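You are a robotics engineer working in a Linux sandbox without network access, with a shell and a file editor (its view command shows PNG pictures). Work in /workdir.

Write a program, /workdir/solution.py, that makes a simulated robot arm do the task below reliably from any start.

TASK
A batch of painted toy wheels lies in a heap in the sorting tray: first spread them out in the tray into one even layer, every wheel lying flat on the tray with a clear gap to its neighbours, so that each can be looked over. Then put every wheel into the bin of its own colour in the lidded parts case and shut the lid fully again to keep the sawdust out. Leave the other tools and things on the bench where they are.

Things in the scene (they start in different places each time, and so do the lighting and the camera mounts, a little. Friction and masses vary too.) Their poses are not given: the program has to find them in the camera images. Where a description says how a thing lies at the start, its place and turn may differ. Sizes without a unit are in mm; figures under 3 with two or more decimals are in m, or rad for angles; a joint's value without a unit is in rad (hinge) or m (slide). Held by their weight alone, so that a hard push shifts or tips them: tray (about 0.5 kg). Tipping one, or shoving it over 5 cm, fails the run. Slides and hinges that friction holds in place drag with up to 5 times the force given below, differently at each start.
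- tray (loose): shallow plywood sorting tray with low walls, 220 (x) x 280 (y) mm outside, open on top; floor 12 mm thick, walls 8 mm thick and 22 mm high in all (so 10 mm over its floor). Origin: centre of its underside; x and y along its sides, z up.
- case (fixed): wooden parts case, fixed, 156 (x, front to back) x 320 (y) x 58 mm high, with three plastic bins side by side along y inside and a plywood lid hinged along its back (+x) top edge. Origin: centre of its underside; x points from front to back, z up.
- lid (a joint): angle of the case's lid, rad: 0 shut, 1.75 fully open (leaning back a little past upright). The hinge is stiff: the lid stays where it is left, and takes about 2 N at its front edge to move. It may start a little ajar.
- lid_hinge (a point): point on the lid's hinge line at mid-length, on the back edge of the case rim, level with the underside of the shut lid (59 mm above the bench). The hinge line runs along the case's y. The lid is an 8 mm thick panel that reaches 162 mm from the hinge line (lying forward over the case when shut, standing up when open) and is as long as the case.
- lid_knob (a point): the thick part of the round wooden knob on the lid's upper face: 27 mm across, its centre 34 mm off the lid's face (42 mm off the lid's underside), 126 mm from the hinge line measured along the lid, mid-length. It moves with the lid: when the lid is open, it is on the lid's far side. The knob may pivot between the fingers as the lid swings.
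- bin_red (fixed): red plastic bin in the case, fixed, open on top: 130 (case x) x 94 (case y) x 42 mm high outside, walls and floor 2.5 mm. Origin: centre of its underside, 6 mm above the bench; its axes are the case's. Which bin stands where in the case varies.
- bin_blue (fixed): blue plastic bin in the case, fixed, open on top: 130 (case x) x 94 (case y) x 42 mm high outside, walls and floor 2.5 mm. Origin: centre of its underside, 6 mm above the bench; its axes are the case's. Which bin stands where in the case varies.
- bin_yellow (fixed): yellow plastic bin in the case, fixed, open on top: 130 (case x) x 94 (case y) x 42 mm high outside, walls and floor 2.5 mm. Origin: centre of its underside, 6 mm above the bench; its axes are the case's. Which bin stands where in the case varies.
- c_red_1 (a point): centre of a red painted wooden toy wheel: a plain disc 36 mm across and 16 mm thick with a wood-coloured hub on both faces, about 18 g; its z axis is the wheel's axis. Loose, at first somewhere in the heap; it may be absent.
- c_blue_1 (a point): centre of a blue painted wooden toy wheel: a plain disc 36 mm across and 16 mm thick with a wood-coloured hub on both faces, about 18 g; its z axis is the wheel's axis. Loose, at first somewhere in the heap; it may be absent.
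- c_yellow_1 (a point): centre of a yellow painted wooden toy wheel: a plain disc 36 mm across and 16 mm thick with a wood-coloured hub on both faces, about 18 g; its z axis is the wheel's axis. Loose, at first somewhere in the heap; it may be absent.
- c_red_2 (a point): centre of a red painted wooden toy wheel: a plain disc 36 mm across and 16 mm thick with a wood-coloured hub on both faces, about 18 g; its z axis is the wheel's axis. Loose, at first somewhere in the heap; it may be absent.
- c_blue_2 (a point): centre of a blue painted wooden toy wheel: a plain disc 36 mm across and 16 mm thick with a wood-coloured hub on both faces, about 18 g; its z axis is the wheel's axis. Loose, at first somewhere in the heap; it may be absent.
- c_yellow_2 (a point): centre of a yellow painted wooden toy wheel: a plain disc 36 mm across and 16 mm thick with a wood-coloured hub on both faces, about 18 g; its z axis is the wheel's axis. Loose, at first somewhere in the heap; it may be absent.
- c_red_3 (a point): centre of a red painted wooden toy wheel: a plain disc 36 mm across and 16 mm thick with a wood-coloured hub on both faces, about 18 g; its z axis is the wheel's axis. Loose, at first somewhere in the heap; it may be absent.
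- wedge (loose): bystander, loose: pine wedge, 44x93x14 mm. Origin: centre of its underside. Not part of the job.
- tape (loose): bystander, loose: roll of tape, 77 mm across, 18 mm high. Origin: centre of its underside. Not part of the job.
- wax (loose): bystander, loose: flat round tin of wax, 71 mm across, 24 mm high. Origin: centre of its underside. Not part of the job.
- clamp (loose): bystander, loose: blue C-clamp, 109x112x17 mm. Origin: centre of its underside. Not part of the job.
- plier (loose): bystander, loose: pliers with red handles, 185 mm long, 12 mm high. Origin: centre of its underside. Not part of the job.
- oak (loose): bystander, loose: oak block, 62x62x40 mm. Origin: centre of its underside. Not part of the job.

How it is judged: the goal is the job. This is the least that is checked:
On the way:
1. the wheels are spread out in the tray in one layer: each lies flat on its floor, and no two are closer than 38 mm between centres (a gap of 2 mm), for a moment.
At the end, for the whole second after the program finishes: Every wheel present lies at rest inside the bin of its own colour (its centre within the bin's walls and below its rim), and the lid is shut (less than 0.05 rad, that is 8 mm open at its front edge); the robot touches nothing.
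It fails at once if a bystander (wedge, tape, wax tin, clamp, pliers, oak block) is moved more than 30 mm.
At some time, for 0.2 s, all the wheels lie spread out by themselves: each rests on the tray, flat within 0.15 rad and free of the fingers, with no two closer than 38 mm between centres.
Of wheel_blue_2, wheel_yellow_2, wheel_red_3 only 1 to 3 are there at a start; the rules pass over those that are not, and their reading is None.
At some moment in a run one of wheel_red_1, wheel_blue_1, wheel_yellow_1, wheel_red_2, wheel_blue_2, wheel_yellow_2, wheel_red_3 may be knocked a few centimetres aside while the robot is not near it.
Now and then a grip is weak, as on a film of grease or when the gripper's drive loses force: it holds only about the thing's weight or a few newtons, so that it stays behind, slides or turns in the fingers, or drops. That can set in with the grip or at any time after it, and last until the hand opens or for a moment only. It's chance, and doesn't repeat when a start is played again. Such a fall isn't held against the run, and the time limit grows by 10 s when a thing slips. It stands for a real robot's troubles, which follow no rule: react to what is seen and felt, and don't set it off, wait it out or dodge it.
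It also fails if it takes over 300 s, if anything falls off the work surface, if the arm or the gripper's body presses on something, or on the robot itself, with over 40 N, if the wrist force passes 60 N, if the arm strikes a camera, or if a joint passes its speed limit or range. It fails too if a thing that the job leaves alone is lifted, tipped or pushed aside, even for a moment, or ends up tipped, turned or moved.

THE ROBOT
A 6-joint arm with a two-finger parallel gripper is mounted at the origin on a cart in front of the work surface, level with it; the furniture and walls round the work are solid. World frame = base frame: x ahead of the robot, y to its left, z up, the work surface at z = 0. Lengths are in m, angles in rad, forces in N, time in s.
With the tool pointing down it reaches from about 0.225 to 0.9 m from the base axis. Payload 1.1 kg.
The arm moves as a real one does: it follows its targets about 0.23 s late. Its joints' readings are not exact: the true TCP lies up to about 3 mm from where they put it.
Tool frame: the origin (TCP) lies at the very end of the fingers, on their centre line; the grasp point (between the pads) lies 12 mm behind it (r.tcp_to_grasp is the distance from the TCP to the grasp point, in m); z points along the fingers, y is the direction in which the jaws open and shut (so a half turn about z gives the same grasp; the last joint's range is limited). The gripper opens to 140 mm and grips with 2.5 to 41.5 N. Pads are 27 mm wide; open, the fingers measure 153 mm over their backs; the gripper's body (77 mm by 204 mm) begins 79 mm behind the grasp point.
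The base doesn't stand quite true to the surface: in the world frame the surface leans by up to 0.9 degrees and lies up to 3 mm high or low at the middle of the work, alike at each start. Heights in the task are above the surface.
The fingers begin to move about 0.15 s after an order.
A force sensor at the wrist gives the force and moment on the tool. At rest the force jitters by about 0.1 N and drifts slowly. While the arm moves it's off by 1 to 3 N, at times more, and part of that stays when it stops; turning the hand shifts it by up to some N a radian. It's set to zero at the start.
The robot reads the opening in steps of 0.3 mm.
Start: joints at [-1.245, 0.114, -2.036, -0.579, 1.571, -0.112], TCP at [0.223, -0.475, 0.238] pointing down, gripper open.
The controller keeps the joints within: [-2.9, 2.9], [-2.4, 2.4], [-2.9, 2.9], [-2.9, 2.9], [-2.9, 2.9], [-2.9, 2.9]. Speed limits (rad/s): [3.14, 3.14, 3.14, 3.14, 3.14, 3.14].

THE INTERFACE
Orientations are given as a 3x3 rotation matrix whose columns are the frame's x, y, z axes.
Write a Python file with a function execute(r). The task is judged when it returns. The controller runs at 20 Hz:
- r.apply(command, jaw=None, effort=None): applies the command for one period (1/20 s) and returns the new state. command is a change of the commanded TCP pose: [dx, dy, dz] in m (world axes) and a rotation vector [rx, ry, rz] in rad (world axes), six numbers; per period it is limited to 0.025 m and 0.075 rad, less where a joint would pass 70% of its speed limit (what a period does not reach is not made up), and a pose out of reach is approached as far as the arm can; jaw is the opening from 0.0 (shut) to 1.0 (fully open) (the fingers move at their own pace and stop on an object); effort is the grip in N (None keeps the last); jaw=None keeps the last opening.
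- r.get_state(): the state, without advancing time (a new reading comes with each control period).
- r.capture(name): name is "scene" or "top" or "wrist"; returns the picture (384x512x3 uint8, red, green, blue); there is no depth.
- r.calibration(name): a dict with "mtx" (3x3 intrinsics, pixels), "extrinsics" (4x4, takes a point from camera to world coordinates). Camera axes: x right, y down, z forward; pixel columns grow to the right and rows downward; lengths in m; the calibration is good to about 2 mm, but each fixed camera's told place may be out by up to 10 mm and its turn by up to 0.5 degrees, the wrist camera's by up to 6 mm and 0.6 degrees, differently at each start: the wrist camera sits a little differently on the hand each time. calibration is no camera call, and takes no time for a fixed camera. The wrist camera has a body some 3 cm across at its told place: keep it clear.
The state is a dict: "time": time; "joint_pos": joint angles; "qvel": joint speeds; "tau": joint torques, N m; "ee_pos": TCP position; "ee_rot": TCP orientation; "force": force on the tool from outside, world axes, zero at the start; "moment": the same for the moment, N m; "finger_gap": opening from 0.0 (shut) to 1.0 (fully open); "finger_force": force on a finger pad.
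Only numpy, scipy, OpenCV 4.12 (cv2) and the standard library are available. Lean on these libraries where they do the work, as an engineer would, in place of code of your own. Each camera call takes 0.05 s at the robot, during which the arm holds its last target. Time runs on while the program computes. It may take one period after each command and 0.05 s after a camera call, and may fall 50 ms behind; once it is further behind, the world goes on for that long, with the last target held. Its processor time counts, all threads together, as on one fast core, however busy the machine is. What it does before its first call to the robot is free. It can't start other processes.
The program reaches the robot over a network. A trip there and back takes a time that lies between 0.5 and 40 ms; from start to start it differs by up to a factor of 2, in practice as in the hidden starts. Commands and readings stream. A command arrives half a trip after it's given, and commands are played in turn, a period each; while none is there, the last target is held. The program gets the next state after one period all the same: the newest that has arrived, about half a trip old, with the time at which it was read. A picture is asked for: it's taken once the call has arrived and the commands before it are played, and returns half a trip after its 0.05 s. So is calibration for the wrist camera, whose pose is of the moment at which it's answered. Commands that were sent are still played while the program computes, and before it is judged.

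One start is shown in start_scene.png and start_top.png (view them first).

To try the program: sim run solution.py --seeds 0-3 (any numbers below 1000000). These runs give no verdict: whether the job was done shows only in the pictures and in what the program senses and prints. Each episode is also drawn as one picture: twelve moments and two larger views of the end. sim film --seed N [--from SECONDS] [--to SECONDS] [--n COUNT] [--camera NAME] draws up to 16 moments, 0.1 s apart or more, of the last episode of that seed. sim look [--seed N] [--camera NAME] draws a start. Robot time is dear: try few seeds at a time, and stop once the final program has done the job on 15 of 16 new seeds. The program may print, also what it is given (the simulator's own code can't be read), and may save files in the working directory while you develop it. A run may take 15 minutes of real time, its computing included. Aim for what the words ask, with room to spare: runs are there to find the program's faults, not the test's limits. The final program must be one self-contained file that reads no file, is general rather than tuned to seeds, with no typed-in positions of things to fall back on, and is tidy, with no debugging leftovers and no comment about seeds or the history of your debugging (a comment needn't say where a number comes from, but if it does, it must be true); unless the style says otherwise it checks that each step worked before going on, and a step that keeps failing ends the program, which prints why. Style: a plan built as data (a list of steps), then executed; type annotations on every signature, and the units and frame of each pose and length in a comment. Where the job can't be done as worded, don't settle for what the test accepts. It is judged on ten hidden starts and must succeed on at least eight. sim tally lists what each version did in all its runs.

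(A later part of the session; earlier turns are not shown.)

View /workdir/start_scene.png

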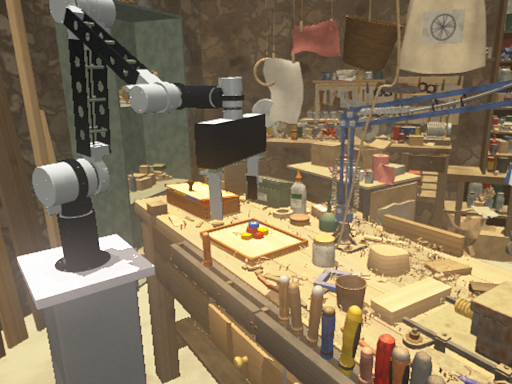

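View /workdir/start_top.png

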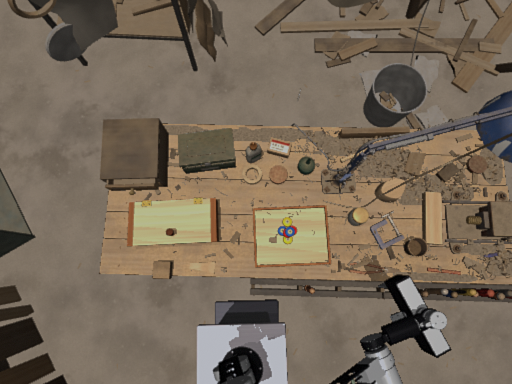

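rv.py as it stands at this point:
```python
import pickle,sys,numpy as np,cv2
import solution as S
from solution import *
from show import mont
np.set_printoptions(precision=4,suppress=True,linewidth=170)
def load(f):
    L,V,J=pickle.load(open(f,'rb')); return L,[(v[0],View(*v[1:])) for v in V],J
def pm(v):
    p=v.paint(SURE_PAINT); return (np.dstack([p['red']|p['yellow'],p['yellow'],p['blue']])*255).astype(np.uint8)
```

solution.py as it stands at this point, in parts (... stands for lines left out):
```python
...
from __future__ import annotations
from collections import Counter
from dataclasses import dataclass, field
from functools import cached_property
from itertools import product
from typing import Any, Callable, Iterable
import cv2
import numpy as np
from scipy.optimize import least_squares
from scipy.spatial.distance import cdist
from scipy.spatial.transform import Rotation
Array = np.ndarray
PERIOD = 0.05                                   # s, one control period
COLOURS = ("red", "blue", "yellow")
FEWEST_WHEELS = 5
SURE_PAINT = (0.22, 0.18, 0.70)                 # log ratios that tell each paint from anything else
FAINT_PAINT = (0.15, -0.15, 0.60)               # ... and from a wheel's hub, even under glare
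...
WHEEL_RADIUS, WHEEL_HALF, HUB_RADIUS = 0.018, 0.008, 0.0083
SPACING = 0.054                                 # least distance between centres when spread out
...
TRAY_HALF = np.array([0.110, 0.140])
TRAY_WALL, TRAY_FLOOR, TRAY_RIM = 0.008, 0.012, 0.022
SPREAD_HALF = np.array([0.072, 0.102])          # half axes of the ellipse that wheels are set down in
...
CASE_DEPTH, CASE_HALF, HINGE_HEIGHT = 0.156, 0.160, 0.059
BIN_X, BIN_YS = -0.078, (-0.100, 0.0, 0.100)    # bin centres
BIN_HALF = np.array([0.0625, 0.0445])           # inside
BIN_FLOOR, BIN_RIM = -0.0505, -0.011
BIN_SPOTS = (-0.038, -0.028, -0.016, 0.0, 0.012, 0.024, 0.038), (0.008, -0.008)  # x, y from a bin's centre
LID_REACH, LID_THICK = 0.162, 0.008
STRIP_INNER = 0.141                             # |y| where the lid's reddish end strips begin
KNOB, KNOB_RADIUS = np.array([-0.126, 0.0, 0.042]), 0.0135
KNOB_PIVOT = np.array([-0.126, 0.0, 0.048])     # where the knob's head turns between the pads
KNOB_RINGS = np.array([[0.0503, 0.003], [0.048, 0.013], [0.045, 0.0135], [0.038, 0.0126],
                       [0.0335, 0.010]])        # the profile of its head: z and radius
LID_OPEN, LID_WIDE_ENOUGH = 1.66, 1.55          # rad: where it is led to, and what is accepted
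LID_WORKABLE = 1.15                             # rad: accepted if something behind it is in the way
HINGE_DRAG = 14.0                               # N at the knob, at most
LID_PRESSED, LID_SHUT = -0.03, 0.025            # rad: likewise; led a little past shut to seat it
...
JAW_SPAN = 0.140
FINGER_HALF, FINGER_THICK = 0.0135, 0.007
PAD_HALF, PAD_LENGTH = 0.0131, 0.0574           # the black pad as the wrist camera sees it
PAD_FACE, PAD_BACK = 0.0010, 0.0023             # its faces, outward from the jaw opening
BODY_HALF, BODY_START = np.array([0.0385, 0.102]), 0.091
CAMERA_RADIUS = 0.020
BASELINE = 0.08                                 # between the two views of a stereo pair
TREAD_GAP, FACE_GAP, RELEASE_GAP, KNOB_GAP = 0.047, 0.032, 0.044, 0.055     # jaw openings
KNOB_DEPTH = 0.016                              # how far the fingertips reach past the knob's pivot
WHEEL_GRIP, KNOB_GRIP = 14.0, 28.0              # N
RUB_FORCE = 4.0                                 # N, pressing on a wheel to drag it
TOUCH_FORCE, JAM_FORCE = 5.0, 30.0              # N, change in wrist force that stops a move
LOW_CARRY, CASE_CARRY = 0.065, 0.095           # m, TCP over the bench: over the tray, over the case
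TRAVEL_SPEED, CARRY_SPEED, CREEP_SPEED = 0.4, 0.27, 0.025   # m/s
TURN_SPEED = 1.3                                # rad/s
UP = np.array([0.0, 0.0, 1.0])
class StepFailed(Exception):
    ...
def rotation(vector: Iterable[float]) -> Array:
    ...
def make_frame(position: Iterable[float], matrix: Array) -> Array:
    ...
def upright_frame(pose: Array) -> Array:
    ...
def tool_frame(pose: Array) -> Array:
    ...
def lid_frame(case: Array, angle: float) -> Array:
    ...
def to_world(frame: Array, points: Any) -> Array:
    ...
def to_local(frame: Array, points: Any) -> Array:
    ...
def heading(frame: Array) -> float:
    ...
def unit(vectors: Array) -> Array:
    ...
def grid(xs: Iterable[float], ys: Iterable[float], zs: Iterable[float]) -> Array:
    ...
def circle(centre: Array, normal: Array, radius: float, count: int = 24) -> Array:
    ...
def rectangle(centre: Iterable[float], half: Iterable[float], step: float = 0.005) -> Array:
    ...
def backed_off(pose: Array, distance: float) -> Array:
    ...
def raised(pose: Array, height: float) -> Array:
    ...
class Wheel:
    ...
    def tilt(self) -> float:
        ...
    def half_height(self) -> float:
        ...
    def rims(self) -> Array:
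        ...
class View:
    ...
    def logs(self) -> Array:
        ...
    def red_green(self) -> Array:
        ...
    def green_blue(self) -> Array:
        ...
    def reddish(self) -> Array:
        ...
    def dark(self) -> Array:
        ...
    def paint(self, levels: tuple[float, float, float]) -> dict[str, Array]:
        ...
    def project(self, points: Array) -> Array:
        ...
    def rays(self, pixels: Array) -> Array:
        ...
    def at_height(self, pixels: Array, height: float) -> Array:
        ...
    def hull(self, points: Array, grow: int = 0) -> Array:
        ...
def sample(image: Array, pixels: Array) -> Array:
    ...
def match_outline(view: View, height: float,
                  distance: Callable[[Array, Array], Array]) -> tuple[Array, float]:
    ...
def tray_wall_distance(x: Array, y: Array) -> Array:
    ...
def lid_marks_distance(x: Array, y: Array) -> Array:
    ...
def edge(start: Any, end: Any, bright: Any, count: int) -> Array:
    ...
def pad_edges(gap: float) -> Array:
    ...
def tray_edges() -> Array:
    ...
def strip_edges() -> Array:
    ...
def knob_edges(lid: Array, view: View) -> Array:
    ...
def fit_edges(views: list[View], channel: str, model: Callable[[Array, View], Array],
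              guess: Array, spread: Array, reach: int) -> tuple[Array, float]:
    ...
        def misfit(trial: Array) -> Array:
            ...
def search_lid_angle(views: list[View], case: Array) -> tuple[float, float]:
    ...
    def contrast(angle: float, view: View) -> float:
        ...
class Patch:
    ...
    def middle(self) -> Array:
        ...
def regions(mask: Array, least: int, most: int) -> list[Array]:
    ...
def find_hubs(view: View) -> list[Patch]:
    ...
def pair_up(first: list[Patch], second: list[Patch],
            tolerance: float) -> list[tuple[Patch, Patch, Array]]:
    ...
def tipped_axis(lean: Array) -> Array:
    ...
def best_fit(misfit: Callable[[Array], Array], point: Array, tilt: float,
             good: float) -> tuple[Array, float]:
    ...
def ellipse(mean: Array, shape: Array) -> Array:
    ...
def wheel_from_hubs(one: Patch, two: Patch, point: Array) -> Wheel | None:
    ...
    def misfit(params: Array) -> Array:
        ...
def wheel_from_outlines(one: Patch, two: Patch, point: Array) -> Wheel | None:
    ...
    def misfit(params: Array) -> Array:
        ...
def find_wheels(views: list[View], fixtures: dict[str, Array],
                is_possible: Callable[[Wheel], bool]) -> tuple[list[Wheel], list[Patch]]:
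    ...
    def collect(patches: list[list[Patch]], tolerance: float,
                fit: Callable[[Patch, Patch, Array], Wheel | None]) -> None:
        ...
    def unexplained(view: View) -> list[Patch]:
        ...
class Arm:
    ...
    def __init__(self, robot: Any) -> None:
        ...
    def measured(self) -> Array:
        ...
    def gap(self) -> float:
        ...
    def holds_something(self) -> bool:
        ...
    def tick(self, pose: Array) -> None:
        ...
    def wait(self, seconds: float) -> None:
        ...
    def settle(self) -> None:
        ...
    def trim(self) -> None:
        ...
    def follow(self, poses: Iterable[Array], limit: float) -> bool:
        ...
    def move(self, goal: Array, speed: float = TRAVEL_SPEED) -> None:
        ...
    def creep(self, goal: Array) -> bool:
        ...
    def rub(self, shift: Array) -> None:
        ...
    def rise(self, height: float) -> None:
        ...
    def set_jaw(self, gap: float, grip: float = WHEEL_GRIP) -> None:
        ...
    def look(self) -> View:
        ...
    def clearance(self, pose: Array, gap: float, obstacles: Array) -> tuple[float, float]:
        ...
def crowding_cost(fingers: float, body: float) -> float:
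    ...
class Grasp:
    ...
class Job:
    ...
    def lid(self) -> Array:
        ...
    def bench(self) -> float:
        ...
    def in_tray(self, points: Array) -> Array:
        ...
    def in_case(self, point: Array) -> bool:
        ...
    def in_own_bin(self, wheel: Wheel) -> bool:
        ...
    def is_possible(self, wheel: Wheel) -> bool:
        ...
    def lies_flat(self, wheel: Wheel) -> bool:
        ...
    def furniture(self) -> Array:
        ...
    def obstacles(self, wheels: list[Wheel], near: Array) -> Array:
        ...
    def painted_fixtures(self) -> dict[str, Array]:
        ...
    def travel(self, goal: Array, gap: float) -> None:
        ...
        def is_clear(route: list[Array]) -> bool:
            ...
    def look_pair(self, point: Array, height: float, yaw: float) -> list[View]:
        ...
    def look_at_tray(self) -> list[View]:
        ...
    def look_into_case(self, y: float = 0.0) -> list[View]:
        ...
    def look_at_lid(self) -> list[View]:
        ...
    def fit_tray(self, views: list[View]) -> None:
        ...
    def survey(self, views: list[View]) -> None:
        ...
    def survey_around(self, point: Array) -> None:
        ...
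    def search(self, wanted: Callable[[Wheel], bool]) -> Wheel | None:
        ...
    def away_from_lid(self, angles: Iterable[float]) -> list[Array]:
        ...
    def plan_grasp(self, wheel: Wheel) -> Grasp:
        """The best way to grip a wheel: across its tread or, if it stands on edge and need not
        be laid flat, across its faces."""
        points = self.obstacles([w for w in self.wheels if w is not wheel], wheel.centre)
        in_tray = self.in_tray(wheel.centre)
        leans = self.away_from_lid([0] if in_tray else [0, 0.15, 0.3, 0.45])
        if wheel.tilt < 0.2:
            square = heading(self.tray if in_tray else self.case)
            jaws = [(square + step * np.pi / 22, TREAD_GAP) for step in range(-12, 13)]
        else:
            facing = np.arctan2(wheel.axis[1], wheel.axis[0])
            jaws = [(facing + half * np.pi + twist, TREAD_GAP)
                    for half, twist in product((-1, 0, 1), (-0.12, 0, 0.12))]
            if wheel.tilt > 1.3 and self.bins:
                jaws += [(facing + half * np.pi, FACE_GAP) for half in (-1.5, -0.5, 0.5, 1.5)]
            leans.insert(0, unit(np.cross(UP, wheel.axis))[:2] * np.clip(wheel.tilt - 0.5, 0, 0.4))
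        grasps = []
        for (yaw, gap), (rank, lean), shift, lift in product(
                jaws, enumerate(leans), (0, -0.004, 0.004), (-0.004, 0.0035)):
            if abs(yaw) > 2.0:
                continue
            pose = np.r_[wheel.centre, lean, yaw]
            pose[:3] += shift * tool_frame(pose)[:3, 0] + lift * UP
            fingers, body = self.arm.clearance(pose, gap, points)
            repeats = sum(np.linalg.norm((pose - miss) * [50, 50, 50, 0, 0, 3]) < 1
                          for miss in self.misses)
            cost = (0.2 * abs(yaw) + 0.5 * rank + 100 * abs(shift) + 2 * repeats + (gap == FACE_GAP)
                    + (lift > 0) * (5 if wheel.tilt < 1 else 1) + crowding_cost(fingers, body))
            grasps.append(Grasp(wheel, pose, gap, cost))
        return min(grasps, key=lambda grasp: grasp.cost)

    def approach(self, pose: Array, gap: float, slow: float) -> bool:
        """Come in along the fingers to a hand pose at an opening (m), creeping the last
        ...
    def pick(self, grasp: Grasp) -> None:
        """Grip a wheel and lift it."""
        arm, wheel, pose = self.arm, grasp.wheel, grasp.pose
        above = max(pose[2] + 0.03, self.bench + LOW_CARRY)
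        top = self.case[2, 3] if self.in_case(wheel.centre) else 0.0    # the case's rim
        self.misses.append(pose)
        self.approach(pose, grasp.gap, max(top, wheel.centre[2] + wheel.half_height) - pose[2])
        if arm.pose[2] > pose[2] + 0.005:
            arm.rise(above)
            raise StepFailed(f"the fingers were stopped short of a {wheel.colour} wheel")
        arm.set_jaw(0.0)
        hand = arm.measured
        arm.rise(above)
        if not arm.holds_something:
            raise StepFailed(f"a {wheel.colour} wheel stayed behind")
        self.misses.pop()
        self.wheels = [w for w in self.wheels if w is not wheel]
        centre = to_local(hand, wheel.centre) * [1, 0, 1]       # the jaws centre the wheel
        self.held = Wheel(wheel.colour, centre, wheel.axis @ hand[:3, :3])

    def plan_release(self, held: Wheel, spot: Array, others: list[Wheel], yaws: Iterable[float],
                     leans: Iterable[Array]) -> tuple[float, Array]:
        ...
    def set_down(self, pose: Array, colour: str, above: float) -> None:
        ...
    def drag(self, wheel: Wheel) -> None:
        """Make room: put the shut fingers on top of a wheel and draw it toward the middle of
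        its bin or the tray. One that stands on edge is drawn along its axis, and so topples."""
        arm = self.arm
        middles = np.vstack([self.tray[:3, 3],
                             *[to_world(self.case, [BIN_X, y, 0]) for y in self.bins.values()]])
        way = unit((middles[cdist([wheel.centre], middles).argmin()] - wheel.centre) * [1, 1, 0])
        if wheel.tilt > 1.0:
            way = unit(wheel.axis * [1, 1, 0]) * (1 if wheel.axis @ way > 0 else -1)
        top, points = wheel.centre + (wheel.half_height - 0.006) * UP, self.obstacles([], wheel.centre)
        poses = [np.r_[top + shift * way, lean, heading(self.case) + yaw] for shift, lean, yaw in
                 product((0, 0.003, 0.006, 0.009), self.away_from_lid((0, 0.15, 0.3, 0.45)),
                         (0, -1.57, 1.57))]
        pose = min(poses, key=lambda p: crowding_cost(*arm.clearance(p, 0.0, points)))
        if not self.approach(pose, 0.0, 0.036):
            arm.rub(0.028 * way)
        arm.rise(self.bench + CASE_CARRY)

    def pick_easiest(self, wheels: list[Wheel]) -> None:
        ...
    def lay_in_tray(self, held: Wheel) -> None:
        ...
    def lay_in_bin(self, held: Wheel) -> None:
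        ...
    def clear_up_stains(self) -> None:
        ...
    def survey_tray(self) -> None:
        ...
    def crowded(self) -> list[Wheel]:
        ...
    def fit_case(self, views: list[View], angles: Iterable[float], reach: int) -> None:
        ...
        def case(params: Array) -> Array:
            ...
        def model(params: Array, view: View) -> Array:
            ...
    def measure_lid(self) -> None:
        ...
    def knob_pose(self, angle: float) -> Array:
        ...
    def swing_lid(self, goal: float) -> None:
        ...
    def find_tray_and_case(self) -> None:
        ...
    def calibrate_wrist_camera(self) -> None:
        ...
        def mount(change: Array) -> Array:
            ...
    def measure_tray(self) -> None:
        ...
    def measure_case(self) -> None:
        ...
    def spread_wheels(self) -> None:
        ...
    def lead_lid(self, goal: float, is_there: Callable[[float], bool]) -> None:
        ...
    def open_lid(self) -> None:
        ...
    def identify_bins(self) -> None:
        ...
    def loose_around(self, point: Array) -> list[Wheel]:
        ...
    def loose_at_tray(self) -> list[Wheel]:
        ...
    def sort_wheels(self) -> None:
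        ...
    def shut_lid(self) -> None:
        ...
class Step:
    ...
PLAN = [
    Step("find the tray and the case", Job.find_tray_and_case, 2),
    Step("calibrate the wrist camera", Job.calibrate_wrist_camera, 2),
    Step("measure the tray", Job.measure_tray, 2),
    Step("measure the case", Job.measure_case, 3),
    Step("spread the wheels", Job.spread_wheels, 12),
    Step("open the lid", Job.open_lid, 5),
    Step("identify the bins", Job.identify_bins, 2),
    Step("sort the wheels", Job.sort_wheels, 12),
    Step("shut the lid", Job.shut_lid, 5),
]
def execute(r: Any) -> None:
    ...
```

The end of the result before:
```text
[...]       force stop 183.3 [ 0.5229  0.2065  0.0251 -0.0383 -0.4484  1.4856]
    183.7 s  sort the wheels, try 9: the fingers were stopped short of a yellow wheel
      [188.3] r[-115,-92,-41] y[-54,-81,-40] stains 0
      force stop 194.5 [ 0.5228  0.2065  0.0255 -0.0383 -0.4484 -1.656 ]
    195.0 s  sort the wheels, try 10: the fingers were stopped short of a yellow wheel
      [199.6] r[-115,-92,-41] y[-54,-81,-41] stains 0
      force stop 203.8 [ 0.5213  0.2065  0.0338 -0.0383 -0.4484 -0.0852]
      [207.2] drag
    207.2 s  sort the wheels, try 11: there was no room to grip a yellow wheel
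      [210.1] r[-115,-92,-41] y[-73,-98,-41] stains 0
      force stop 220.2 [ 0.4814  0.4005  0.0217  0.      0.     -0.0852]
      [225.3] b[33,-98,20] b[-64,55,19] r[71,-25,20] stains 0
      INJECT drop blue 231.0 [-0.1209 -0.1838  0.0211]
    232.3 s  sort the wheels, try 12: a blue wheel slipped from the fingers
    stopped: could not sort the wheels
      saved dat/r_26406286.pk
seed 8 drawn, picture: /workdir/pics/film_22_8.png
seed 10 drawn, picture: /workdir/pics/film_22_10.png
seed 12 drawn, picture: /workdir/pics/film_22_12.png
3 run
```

```bash
cd /workdir; cat > a.py <<'E'
exec(open('ed.py').read())
between("            if abs(yaw) > 2.0:","        return min(grasps, key",'''            pose = np.r_[wheel.centre, lean, yaw]
            along, across = tool_frame(pose)[:3, :2].T
            if abs(yaw) > 2.0 or abs(across[2]) > 0.16:     # both fingers must reach the wheel
                continue
            dip = FINGER_HALF * abs(along[2]) + (gap / 2 + FINGER_THICK) * abs(across[2])
            pose[:3] += shift * along + max(lift, dip + 0.0025 - wheel.half_height) * UP
            misses = sum(2 + 2 * (abs(np.sin(yaw - miss[5])) < 0.3) for miss in tried)
            cost = (0.2 * abs(yaw) + 0.5 * rank + 100 * abs(shift) + (gap == FACE_GAP) + 1.5 * misses
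                    + (lift > 0) * (5 if wheel.tilt < 1 else 1)
                    + crowding_cost(*self.arm.clearance(pose, gap, points)))
            grasps.append(Grasp(wheel, pose, gap, cost))
''')
rep("        grasps = []\n","        tried = [miss for miss in self.misses if np.linalg.norm(miss[:3] - wheel.centre) < 0.012]\n        grasps = []\n")
rep('''        self.misses.append(pose)
        self.approach''','''        self.approach''')
between("        if arm.pose[2] > pose[2] + 0.005:","        self.wheels = [w for w in self.wheels if w is not",'''        if arm.pose[2] < pose[2] + 0.005:
            arm.set_jaw(0.0)
        hand, gripped = arm.measured, arm.holds_something
        arm.rise(above)
        if not gripped:
            self.misses.append(pose)
            raise StepFailed(f"the fingers did not get round a {wheel.colour} wheel")
        if not arm.holds_something:
            raise StepFailed(f"a {wheel.colour} wheel stayed behind")
''')
save()
E
python3 a.py; cat solution.py dbg.py injA.py > devA.py; sim run devA.py --seeds 8,12,13 | grep -v -e "fit " -e ": done"
```

```text
seed 8: ran (273.0 s, 2.83 s of it while the program computed)
  peaks (forces smoothed over 0.04 s; joint_speed as a share of its limit): {'wrist_N': 22.62, 'joint_speed': 0.59}
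  printed:
      [12.5] r[-31,-26,36] y[-65,-53,20] r[9,-42,20] stains 391
      [23.0] y[-49,0,20] r[-33,95,19] r[9,-42,19] r[-14,-13,19] b[-28,-48,19] y[-66,-32,18] stains 0
      [33.5] y[-49,0,20] r[-33,95,19] r[56,-65,20] r[-14,-13,20] b[-28,-48,20] y[-66,-32,19] stains 0
      [44.5] y[-49,0,19] b[-28,-48,19] r[-33,95,19] r[56,-65,21] r[-14,-12,20] y[65,55,20] stains 0
      [54.7] y[-73,31,19] b[-28,-48,20] r[-14,-12,20] r[-33,95,19] y[65,55,19] r[56,-65,20] stains 0
      force stop 62.0 [ 0.4253 -0.2343  0.0211  0.      0.      0.9459]
      [66.0] y[-73,31,19] r[-32,95,20] b[-30,-97,21] r[-14,-12,20] r[56,-65,21] y[65,55,19] stains 0
      [76.7] swung 1.66
       search [1.64  0.834]
      [79.4] lid 1.64
      [85.8] r[-33,96,18] y[-73,31,19] b[-30,-98,20] r[-14,-12,19] y[65,55,19] r[56,-65,20] stains 0
      INJECT drop yellow 91.1 [-0.1525 -0.1647  0.0209]
     92.4 s  sort the wheels, try 1: a yellow wheel slipped from the fingers
      [95.0] y[-50,-76,-41] stains 202
      force stop 98.3 [ 0.5079  0.1595  0.056  -0.0109 -0.4499 -0.0242]
     98.5 s  sort the wheels, try 2: the fingers did not get round a yellow wheel
      [101.8] y[-50,-77,-40] stains 367
      force stop 105.0 [ 0.5078  0.1598  0.056  -0.0109 -0.4499 -0.0242]
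    105.2 s  sort the wheels, try 3: the fingers did not get round a yellow wheel
      [108.6] y[-50,-76,-41] stains 368
      force stop 112.8 [ 0.5191  0.1596  0.0333 -0.0109 -0.4499 -0.0242]
      [116.2] drag
    116.2 s  sort the wheels, try 4: there was no room to grip a yellow wheel
      [119.1] y[-70,-93,-41] stains 373
      force stop 128.4 [ 0.461   0.2457  0.0238  0.      0.     -0.0242]
      [132.8] r[-33,96,18] r[-14,-13,19] b[-31,-98,19] y[65,55,19] r[56,-65,20] stains 0
      INJECT drop red 137.8 [-0.1225 -0.2187  0.0206]
    138.8 s  sort the wheels, try 5: a red wheel slipped from the fingers
      [141.4] y[-117,8,-42] r[-121,-155,7] r[-31,96,22] stains 183
      [152.1] r[-33,95,19] r[56,-65,19] y[65,55,19] b[-31,-98,19] stains 0
      [165.0] r[-33,95,19] y[65,55,19] b[-30,-98,19] stains 0
      INJECT drop yellow 170.4 [-0.0843 -0.1204  0.0238]
    171.4 s  sort the wheels, try 6: a yellow wheel slipped from the fingers
      [174.3] r[-119,-96,-41] r[-74,-118,-41] y[-82,-73,-41] y[-117,8,-41] stains 135
      force stop 178.4 [ 0.49    0.1637  0.0311 -0.0073 -0.2999 -0.0242]
      [181.6] drag
    181.6 s  sort the wheels, try 7: there was no room to grip a yellow wheel
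      [184.4] y[-77,-89,-41] r[-69,-125,-41] r[-119,-97,-41] y[-117,8,-42] stains 195
      force stop 189.0 [ 0.4946  0.147   0.0289 -0.0109 -0.4499  0.2614]
    189.4 s  sort the wheels, try 8: the fingers did not get round a yellow wheel
      [192.5] y[-77,-89,-41] r[-31,96,21] y[-117,8,-41] r[-120,-97,-41] r[-68,-124,-41] stains 0
      force stop 196.7 [ 0.4944  0.1472  0.0311 -0.0073 -0.2999 -0.0242]
      [199.9] drag
    199.9 s  sort the wheels, try 9: there was no room to grip a yellow wheel
      [202.8] r[-31,96,22] y[-117,8,-41] y[-77,-89,-41] r[-119,-97,-41] r[-62,-125,-41] stains 0
      force stop 206.9 [ 0.4948  0.1471  0.0311 -0.0073 -0.2999 -0.0242]
      [210.1] drag
    210.1 s  sort the wheels, try 10: there was no room to grip a yellow wheel
      [212.9] y[-80,-104,-41] r[-31,96,23] y[-117,8,-41] r[-119,-97,-41] r[-45,-125,-41] stains 0
      force stop 221.5 [ 0.4976  0.2454  0.0256 -0.0073 -0.2999 -0.0242]
      [226.2] r[-33,95,19] b[-30,-98,19] stains 0
      [238.7] b[-31,-98,19] stains 0
      force stop 249.1 [ 0.4636  0.346   0.018   0.      0.     -0.0242]
      [254.0]  stains 0
      [257.4] b[-118,109,-40] y[-118,8,-40] r[-119,-97,-41] y[-82,7,-40] r[-76,-90,-41] r[-45,-124,-40] stains 0
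      [268.9] swung -0.03
       search [-0.01   1.112]
      [271.4] lid 0.012
      saved dat/r_26775031.pk
seed 12: stopped at 207.84 s: the force at the wrist passed 60 N (207.84 s, 1.96 s of it while the program computed)
  peaks (forces smoothed over 0.04 s; joint_speed as a share of its limit): {'wrist_N': 60.27, 'joint_speed': 0.48}
  printed:
      [13.1] b[-3,24,52] stains 441
      [23.6] r[6,23,36] b[33,-98,21] stains 436
      [34.0] r[-47,-74,21] y[20,41,20] b[-13,25,20] b[33,-98,20] r[15,3,20] stains 0
      [46.0] y[20,41,20] r[-47,-74,21] b[-14,26,20] b[33,-98,21] r[71,-25,20] stains 0
      [56.4] r[-47,-74,20] b[-14,26,20] y[32,96,20] b[33,-98,21] r[71,-25,20] stains 0
      [68.0] swung 1.66
       search [1.64 0.86]
      [70.7] lid 1.64
      [77.6] r[-47,-74,20] r[71,-25,20] b[-14,26,19] b[33,-98,21] y[32,96,19] stains 0
      force stop 87.3 [ 0.4648  0.2014  0.0172  0.      0.     -0.0852]
      [91.8] b[33,-98,20] b[-14,26,20] y[32,96,19] r[71,-25,20] stains 0
      INJECT drop blue 97.9 [-0.1022 -0.1654  0.0339]
     99.2 s  sort the wheels, try 1: a blue wheel slipped from the fingers
      [101.8] r[-115,-92,-40] b[-33,-91,-40] stains 0
      [115.6] b[33,-98,20] y[32,96,20] r[71,-25,20] stains 0
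      INJECT drop red 121.6 [-0.0589 -0.2239  0.0243]
    122.9 s  sort the wheels, try 2: a red wheel slipped from the fingers
      [125.7] r[-94,-227,-50] r[-115,-93,-41] b[-118,10,-41] stains 0
      [138.4] y[32,96,19] b[33,-98,20] stains 0
      INJECT drop yellow 144.5 [-0.0787 -0.1197  0.0339]
    146.0 s  sort the wheels, try 3: a yellow wheel slipped from the fingers
      [148.7] b[-117,10,-40] r[-115,-92,-40] r[-64,-92,-40] stains 0
      [152.4] b[33,-98,21] stains 0
      force stop 162.1 [ 0.4977  0.2829  0.0595 -0.0255 -0.2989 -0.0852]
      [167.1]  stains 0
      [171.0] r[-115,-93,-40] b[-122,11,-40] b[-52,26,-39] r[-64,-92,-40] y[-122,-18,-32]1.54 stains 0
      force stop 175.0 [0.4654 0.2746 0.0624 0.     0.     1.4399]
    175.1 s  sort the wheels, try 4: the fingers did not get round a yellow wheel
      [178.8] b[-122,10,-39] r[-115,-92,-40] r[-64,-92,-40] b[-52,26,-39] stains 0
      [182.4]  stains 0
      [186.3] r[-64,-92,-40] b[-122,10,-40] r[-115,-93,-41] b[-52,26,-39] y[-121,-18,-32]1.55 stains 0
      force stop 190.3 [0.4655 0.2746 0.0624 0.     0.     1.4805]
    190.4 s  sort the wheels, try 5: the fingers did not get round a yellow wheel
      [194.2] b[-122,10,-40] r[-115,-92,-40] r[-64,-92,-40] b[-52,26,-39] y[-121,-18,-31]1.56 stains 0
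      force stop 198.1 [ 0.4654  0.2747  0.0494  0.      0.     -0.0852]
      [201.3] drag
    201.3 s  sort the wheels, try 6: there was no room to grip a yellow wheel
      [203.9] r[-64,-92,-40] r[-115,-92,-40] b[-120,27,-40] b[-52,26,-39] y[-121,-6,-32]1.54 stains 0
      saved dat/r_26716049.pk
seed 13: ran (302.67 s, 3.59 s of it while the program computed)
  peaks (forces smoothed over 0.04 s; joint_speed as a share of its limit): {'wrist_N': 40.38, 'joint_speed': 0.47}
  printed:
      [12.6] r[-24,31,20] b[7,71,52] y[-16,105,20] stains 461
      [23.4] y[-16,105,20] b[-31,-97,21] r[-24,31,19] r[2,66,36] stains 412
      [34.1] b[-30,-97,22] y[-16,105,20] r[-24,31,20] y[-20,68,20] b[11,46,20] r[15,84,19] r[57,-65,20] stains 0
      [45.5] y[-20,67,20] y[-16,105,21] b[-31,-98,21] b[11,46,20] r[15,84,20] r[-70,-18,21] r[57,-65,22] stains 0
      [57.5] b[-31,-97,21] y[-17,106,20] r[25,109,20] r[-70,-17,21] y[-20,68,20] b[72,23,20] r[57,-66,20] stains 0
      [68.9] b[-31,-98,21] r[-70,-17,21] y[-7,23,21] y[-17,106,20] r[25,109,20] r[57,-66,20] b[72,23,20] stains 0
      force stop 72.4 [ 0.5322 -0.026   0.025   0.      0.     -0.0679]
     72.8 s  spread the wheels, try 1: the fingers did not get round a red wheel
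      [75.7] r[-71,-17,20] y[-17,106,20] r[57,-65,21] r[25,110,19] y[-7,24,20] b[-31,-98,20] b[72,23,20] stains 0
      force stop 82.7 [ 0.4591 -0.0501  0.0256  0.      0.      0.4937]
      [86.4] r[-71,-17,20] y[-50,80,20] b[-31,-98,20] r[25,109,20] y[-7,24,20] b[72,23,20] r[57,-65,20] stains 0
      [97.5] swung 1.66
       search [1.65  0.955]
      [100.3] lid 1.65
      [106.7] y[-50,80,20] y[-7,23,20] r[25,109,20] r[-71,-18,20] b[-31,-98,20] r[57,-65,21] b[72,23,20] stains 0
      [118.9] r[-71,-17,20] b[-31,-98,20] r[25,109,20] y[-7,24,20] r[57,-65,21] b[72,23,20] stains 0
      INJECT drop red 124.4 [-0.1068 -0.1578  0.0228]
    125.6 s  sort the wheels, try 1: a red wheel slipped from the fingers
      [128.2] y[-114,-91,-40] stains 145
      [131.4] y[-7,23,20] b[-31,-98,21] r[25,109,20] r[57,-65,20] b[72,23,20] stains 0
      INJECT drop yellow 136.5 [-0.0616 -0.2147  0.0204]
    137.7 s  sort the wheels, try 2: a yellow wheel slipped from the fingers
      [140.6] y[-114,-91,-42] y[-81,-223,-42]1.51 stains 362
      [155.4] b[-31,-98,20] r[25,109,20] b[72,23,20] r[57,-65,20] stains 0
      INJECT drop blue 161.8 [-0.1179 -0.1143  0.0351]
    163.2 s  sort the wheels, try 3: a blue wheel slipped from the fingers
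      [165.9] y[-114,-91,-40] b[-122,23,-39] stains 0
      force stop 169.9 [0.4512 0.2804 0.0624 0.     0.     1.4582]
    170.0 s  sort the wheels, try 4: the fingers did not get round a blue wheel
      [173.8] b[-122,23,-39] y[-114,-91,-40] stains 0
      force stop 177.0 [ 0.451   0.2805  0.0524  0.      0.     -0.1126]
    177.3 s  sort the wheels, try 5: the fingers did not get round a blue wheel
      [180.0] b[-122,23,-40] y[-114,-91,-40] stains 0
      force stop 184.0 [0.4512 0.2804 0.0624 0.     0.     1.4582]
    184.1 s  sort the wheels, try 6: the fingers did not get round a blue wheel
      [187.9] b[-122,23,-39] y[-114,-91,-40] stains 0
      force stop 192.0 [ 0.451   0.2805  0.0296  0.      0.     -0.1126]
      [195.3] drag
    195.3 s  sort the wheels, try 7: there was no room to grip a blue wheel
      [198.0] y[-114,-91,-40] b[-97,10,-39] stains 0
      force stop 207.3 [ 0.4625  0.3652  0.0226  0.      0.     -0.1126]
      [212.1] b[-31,-98,20] r[25,109,20] r[57,-65,20] stains 0
      force stop 222.2 [ 0.4551  0.2659  0.0164  0.      0.     -0.1126]
      [226.7] r[25,109,20] b[-31,-98,20] stains 0
      force stop 237.7 [ 0.5031  0.3446  0.0214 -0.0337 -0.2981 -0.1126]
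      [242.8] r[25,110,19] stains 0
      [258.3]  stains 0
      [261.8] b[-77,92,-40] r[-77,-8,-40] y[-114,-91,-40] b[-116,109,-40] r[-117,9,-40] stains 0
      [264.5] r[-117,9,-41] y[-114,-91,-41] r[-77,-8,-41] b[-78,93,-41] stains 0
      [267.2] y[-114,-91,-41] r[-117,9,-40] b[-77,92,-40] r[-77,-8,-40] b[-116,109,-39] stains 0
      [269.5] r[-116,9,-39] r[-76,-8,-39] b[-77,92,-39] b[-116,109,-39] stains 0
      [272.9] y[-115,-91,-42] stains 0
      [276.0]  stains 0
      [279.1]  stains 0
      [283.6] y[-114,-90,-40] r[-116,10,-40] r[-76,-7,-39] b[-116,110,-39] stains 0
      [286.7] b[-115,109,-37] b[-76,93,-37] stains 0
    note: a dropped wheel was not seen again; it may stand on edge in its bin
      [298.4] swung -0.03
       search [0.02  1.084]
      [301.1] lid 0.003
      saved dat/r_26814773.pk
seed 8 drawn, picture: /workdir/pics/film_25_8.png
seed 12 drawn, picture: /workdir/pics/film_25_12.png
seed 13 drawn, picture: /workdir/pics/film_25_13.png
3 run
```

```bash
cd /workdir; cat > a.py <<'E'
from rv import *
L,V,J=load('dat/r_26716049.pk')
for l in L[(L[:,0]>206.4)][::2]: print(round(l[0],2),l[1:4]*1e3//.1/10,l[7:10]*1e3//.1/10,l[4:7].round(2),l[10:13].round(1),round(l[13]*1e3))
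print(to_local(J[-1][2],L[-1,7:10]))
o=[v.rgb for t,v in V if 202<t<204.5]
L,V,J=load('dat/r_26814773.pk');o+=[v.rgb for t,v in V if 126<t<128.5 or 260<t<262.5]
mont(o,3,1.3)
E
python3 a.py
```

View /workdir/m.png

```text
206.45 [467.2 310.3  79.2] [467.1 307.4  83.5] [-0.4   0.01  1.44] [0.4 0.3 0. ] 47
206.55 [467.2 306.8  71. ] [467.2 308.8  81.8] [-0.4   0.01  1.44] [ 0.6 -0.   0.5] 47
206.65 [467.1 303.3  62.7] [467.4 308.8  79.2] [-0.4   0.01  1.44] [0.1 0.4 0.8] 47
206.75 [467.1 302.7  61.3] [467.7 308.   73.9] [-0.4   0.01  1.44] [ 0.5 -0.2  0.5] 47
206.85 [467.1 302.7  61.3] [466.7 305.2  67.2] [-0.4   0.01  1.44] [ 0.1 -0.4  0.2] 47
206.95 [467.1 302.7  61.3] [467.2 305.3  65.9] [-0.4   0.01  1.44] [-9.8 -0.5 20.8] 47
207.05 [467.1 302.7  61.3] [467.3 305.3  65.8] [-0.4   0.01  1.44] [-12.2  -1.2  24.9] 47
207.15 [467.1 302.7  61.3] [467.3 305.4  65.8] [-0.4   0.01  1.44] [-13.   -1.4  27.2] 47
207.25 [467.1 302.7  61.3] [467.3 305.4  65.7] [-0.4   0.01  1.44] [-13.4  -1.7  27.8] 47
207.35 [467.2 303.4  62.5] [467.3 305.4  65.7] [-0.4   0.01  1.44] [-13.9  -1.9  28.7] 47
207.45 [467.1 302.7  61.3] [467.4 305.4  65.6] [-0.4   0.01  1.44] [-16.6  -1.4  37.4] 47
207.55 [467.1 302.7  61.3] [467.5 305.4  65.3] [-0.4   0.01  1.44] [-21.1  -1.9  46.7] 47
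207.65 [467.1 302.7  61.3] [467.5 305.4  65.2] [-0.4   0.01  1.44] [-23.8  -2.9  50.9] 47
207.75 [467.1 302.3  60.2] [467.6 305.4  65.2] [-0.4   0.01  1.44] [-25.2  -3.2  52.7] 47
[-0.1216  0.0126  0.0059]
```

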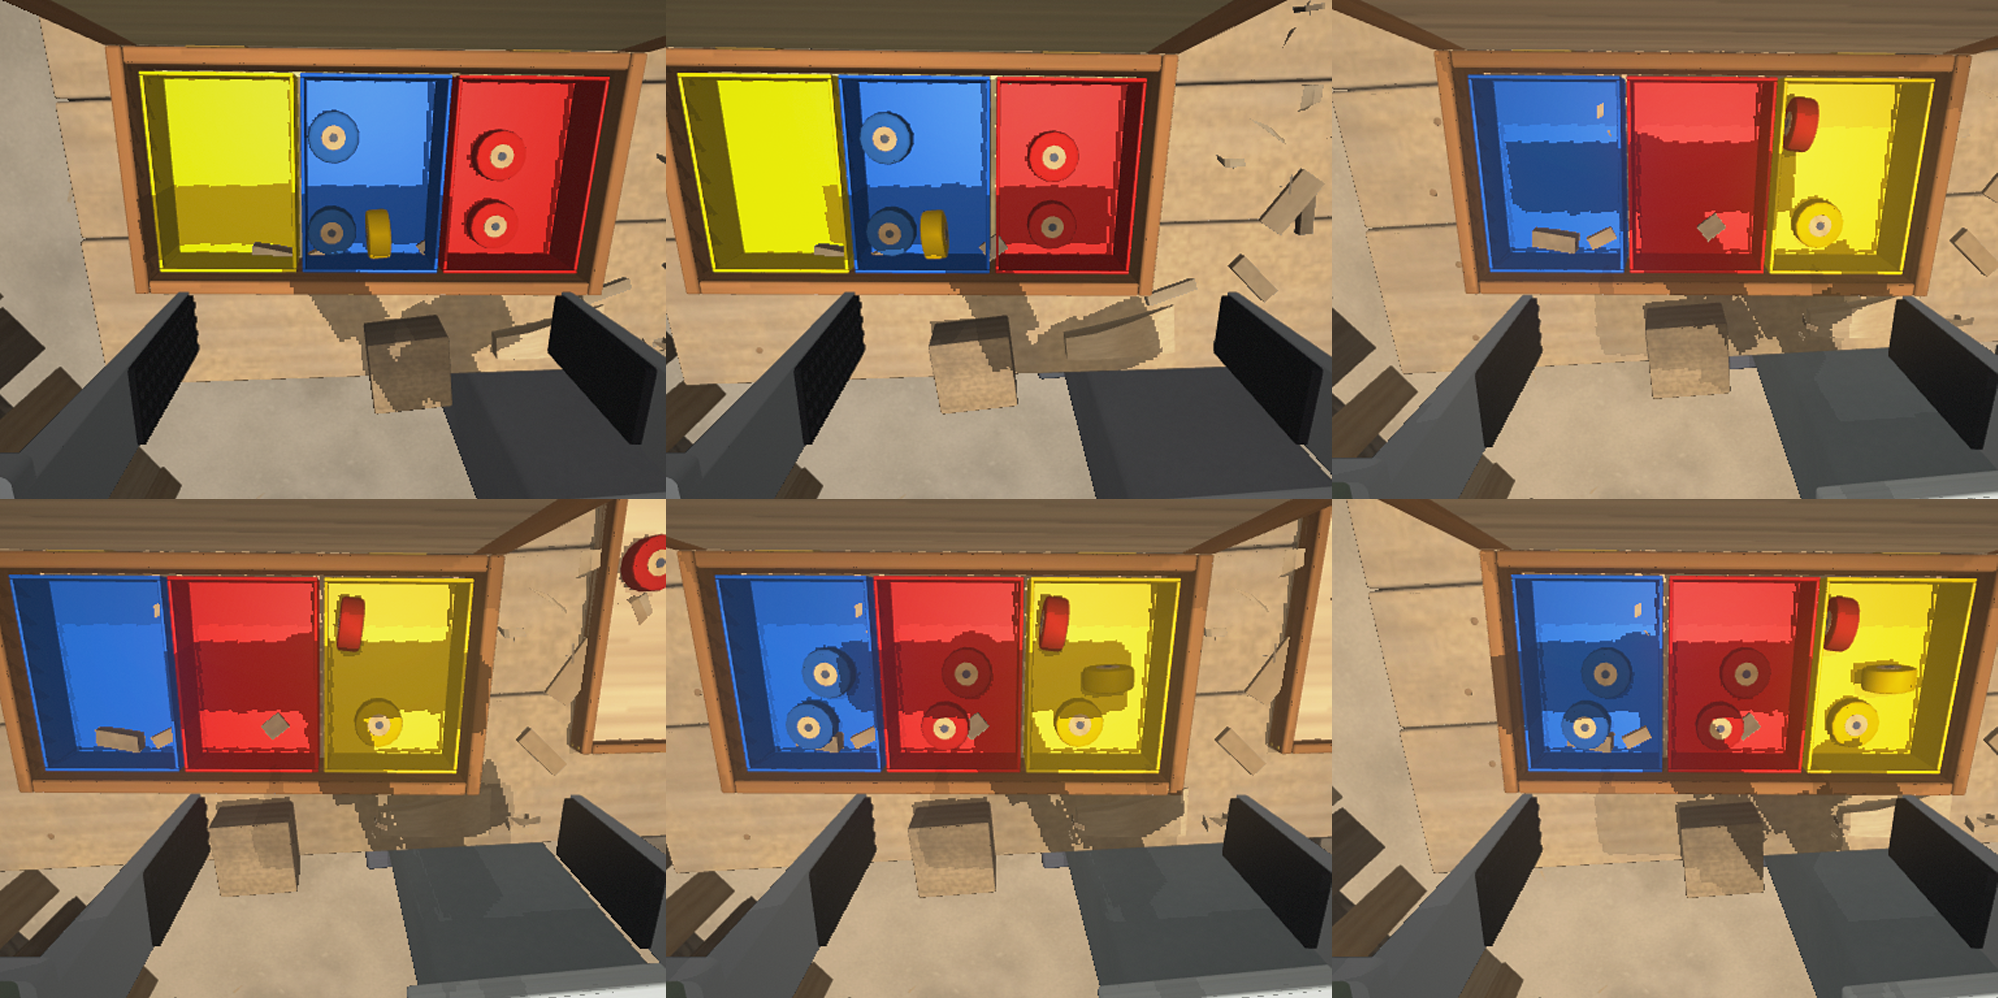

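```bash
cd /workdir; cat > a.py <<'E'
from rv import *
L,V,J=load('dat/r_26814773.pk');o=[]
ob=S.best_fit
def bf(*a):
    r=ob(*a)
    if a[2]>1: print('    bf',to_local(case,a[1]),to_local(case,r[0][:3]),r[0][3:],round(r[1],2))
    return r
S.best_fit=bf
for n,tray,case,ang,bins,ws in J:
    t=V[n-1][0]
    if 127<t<129 or 261<t<270:
        j=Job(None,tray,case,ang,bins=bins);vs=[v for t,v in V[n-2:n]];print(t)
        w,p=find_wheels(vs,j.painted_fixtures(),j.is_possible);print([(q.colour,len(q.pixels),q.middle.round()) for q in p])
        for v in vs:
            c=v.project(to_world(case,[-.04,-.07,-.03])).astype(int);s=np.s_[c[1]-35:c[1]+35,c[0]-35:c[0]+35]
            im=v.rgb.copy()
            for q in p:
                if q.view is v: im[tuple(q.pixels.astype(int).T[::-1])]=255
            o+=[v.rgb[s],im[s]]
mont(o,8,3.5)
E
python3 a.py
```

View /workdir/m.png

```text
128.25
    bf [-0.0409 -0.0685 -0.019 ] [-0.0417 -0.0691 -0.03  ] [-1.6303  0.2578 -2.0104] 1.49
[('red', 675, array([362.,  95.])), ('red', 1014, array([494.,  50.])), ('red', 672, array([269.,  96.]))]
261.8083
    bf [-0.0408 -0.0682 -0.018 ] [-0.0418 -0.0695 -0.0301] [ 1.3879 -0.2183 -1.8013] 1.37
[('red', 696, array([298.,  96.])), ('red', 693, array([393.,  95.]))]
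264.5
    bf [-0.0414 -0.0685 -0.0214] [-0.0421 -0.0681 -0.031 ] [ 1.5852 -0.3541 -1.8602] 1.28
[('red', 687, array([279.,  95.])), ('red', 691, array([185.,  95.]))]
267.1917
    bf [-0.0407 -0.0683 -0.0185] [-0.0418 -0.0693 -0.029 ] [-1.7216  0.2509 -1.8945] 1.47
[('red', 695, array([298.,  96.])), ('red', 700, array([393.,  95.]))]
269.5417
    bf [-0.042  -0.0721 -0.0285] [-0.0421 -0.072  -0.0308] [ 0.992  -0.0343 -2.5526] 2.52
[('red', 755, array([416.,  95.])), ('red', 448, array([506.,  98.]))]
Traceback (most recent call last):
  File "/workdir/a.py", line 20, in <module>
    mont(o,8,3.5)
    ~~~~^^^^^^^^^
  File "/workdir/show.py", line 5, in mont
    cv2.imwrite(out,np.vstack([np.hstack(ims[i:i+n]) for i in range(0,len(ims),n)])[...,::-1])
                    ~~~~~~~~~^^^^^^^^^^^^^^^^^^^^^^^^^^^^^^^^^^^^^^^^^^^^^^^^^^^^^^
ValueError: all the input array dimensions except for the concatenation axis must match exactly, but along dimension 1, the array at index 0 has size 1960 and the array at index 2 has size 1786
```

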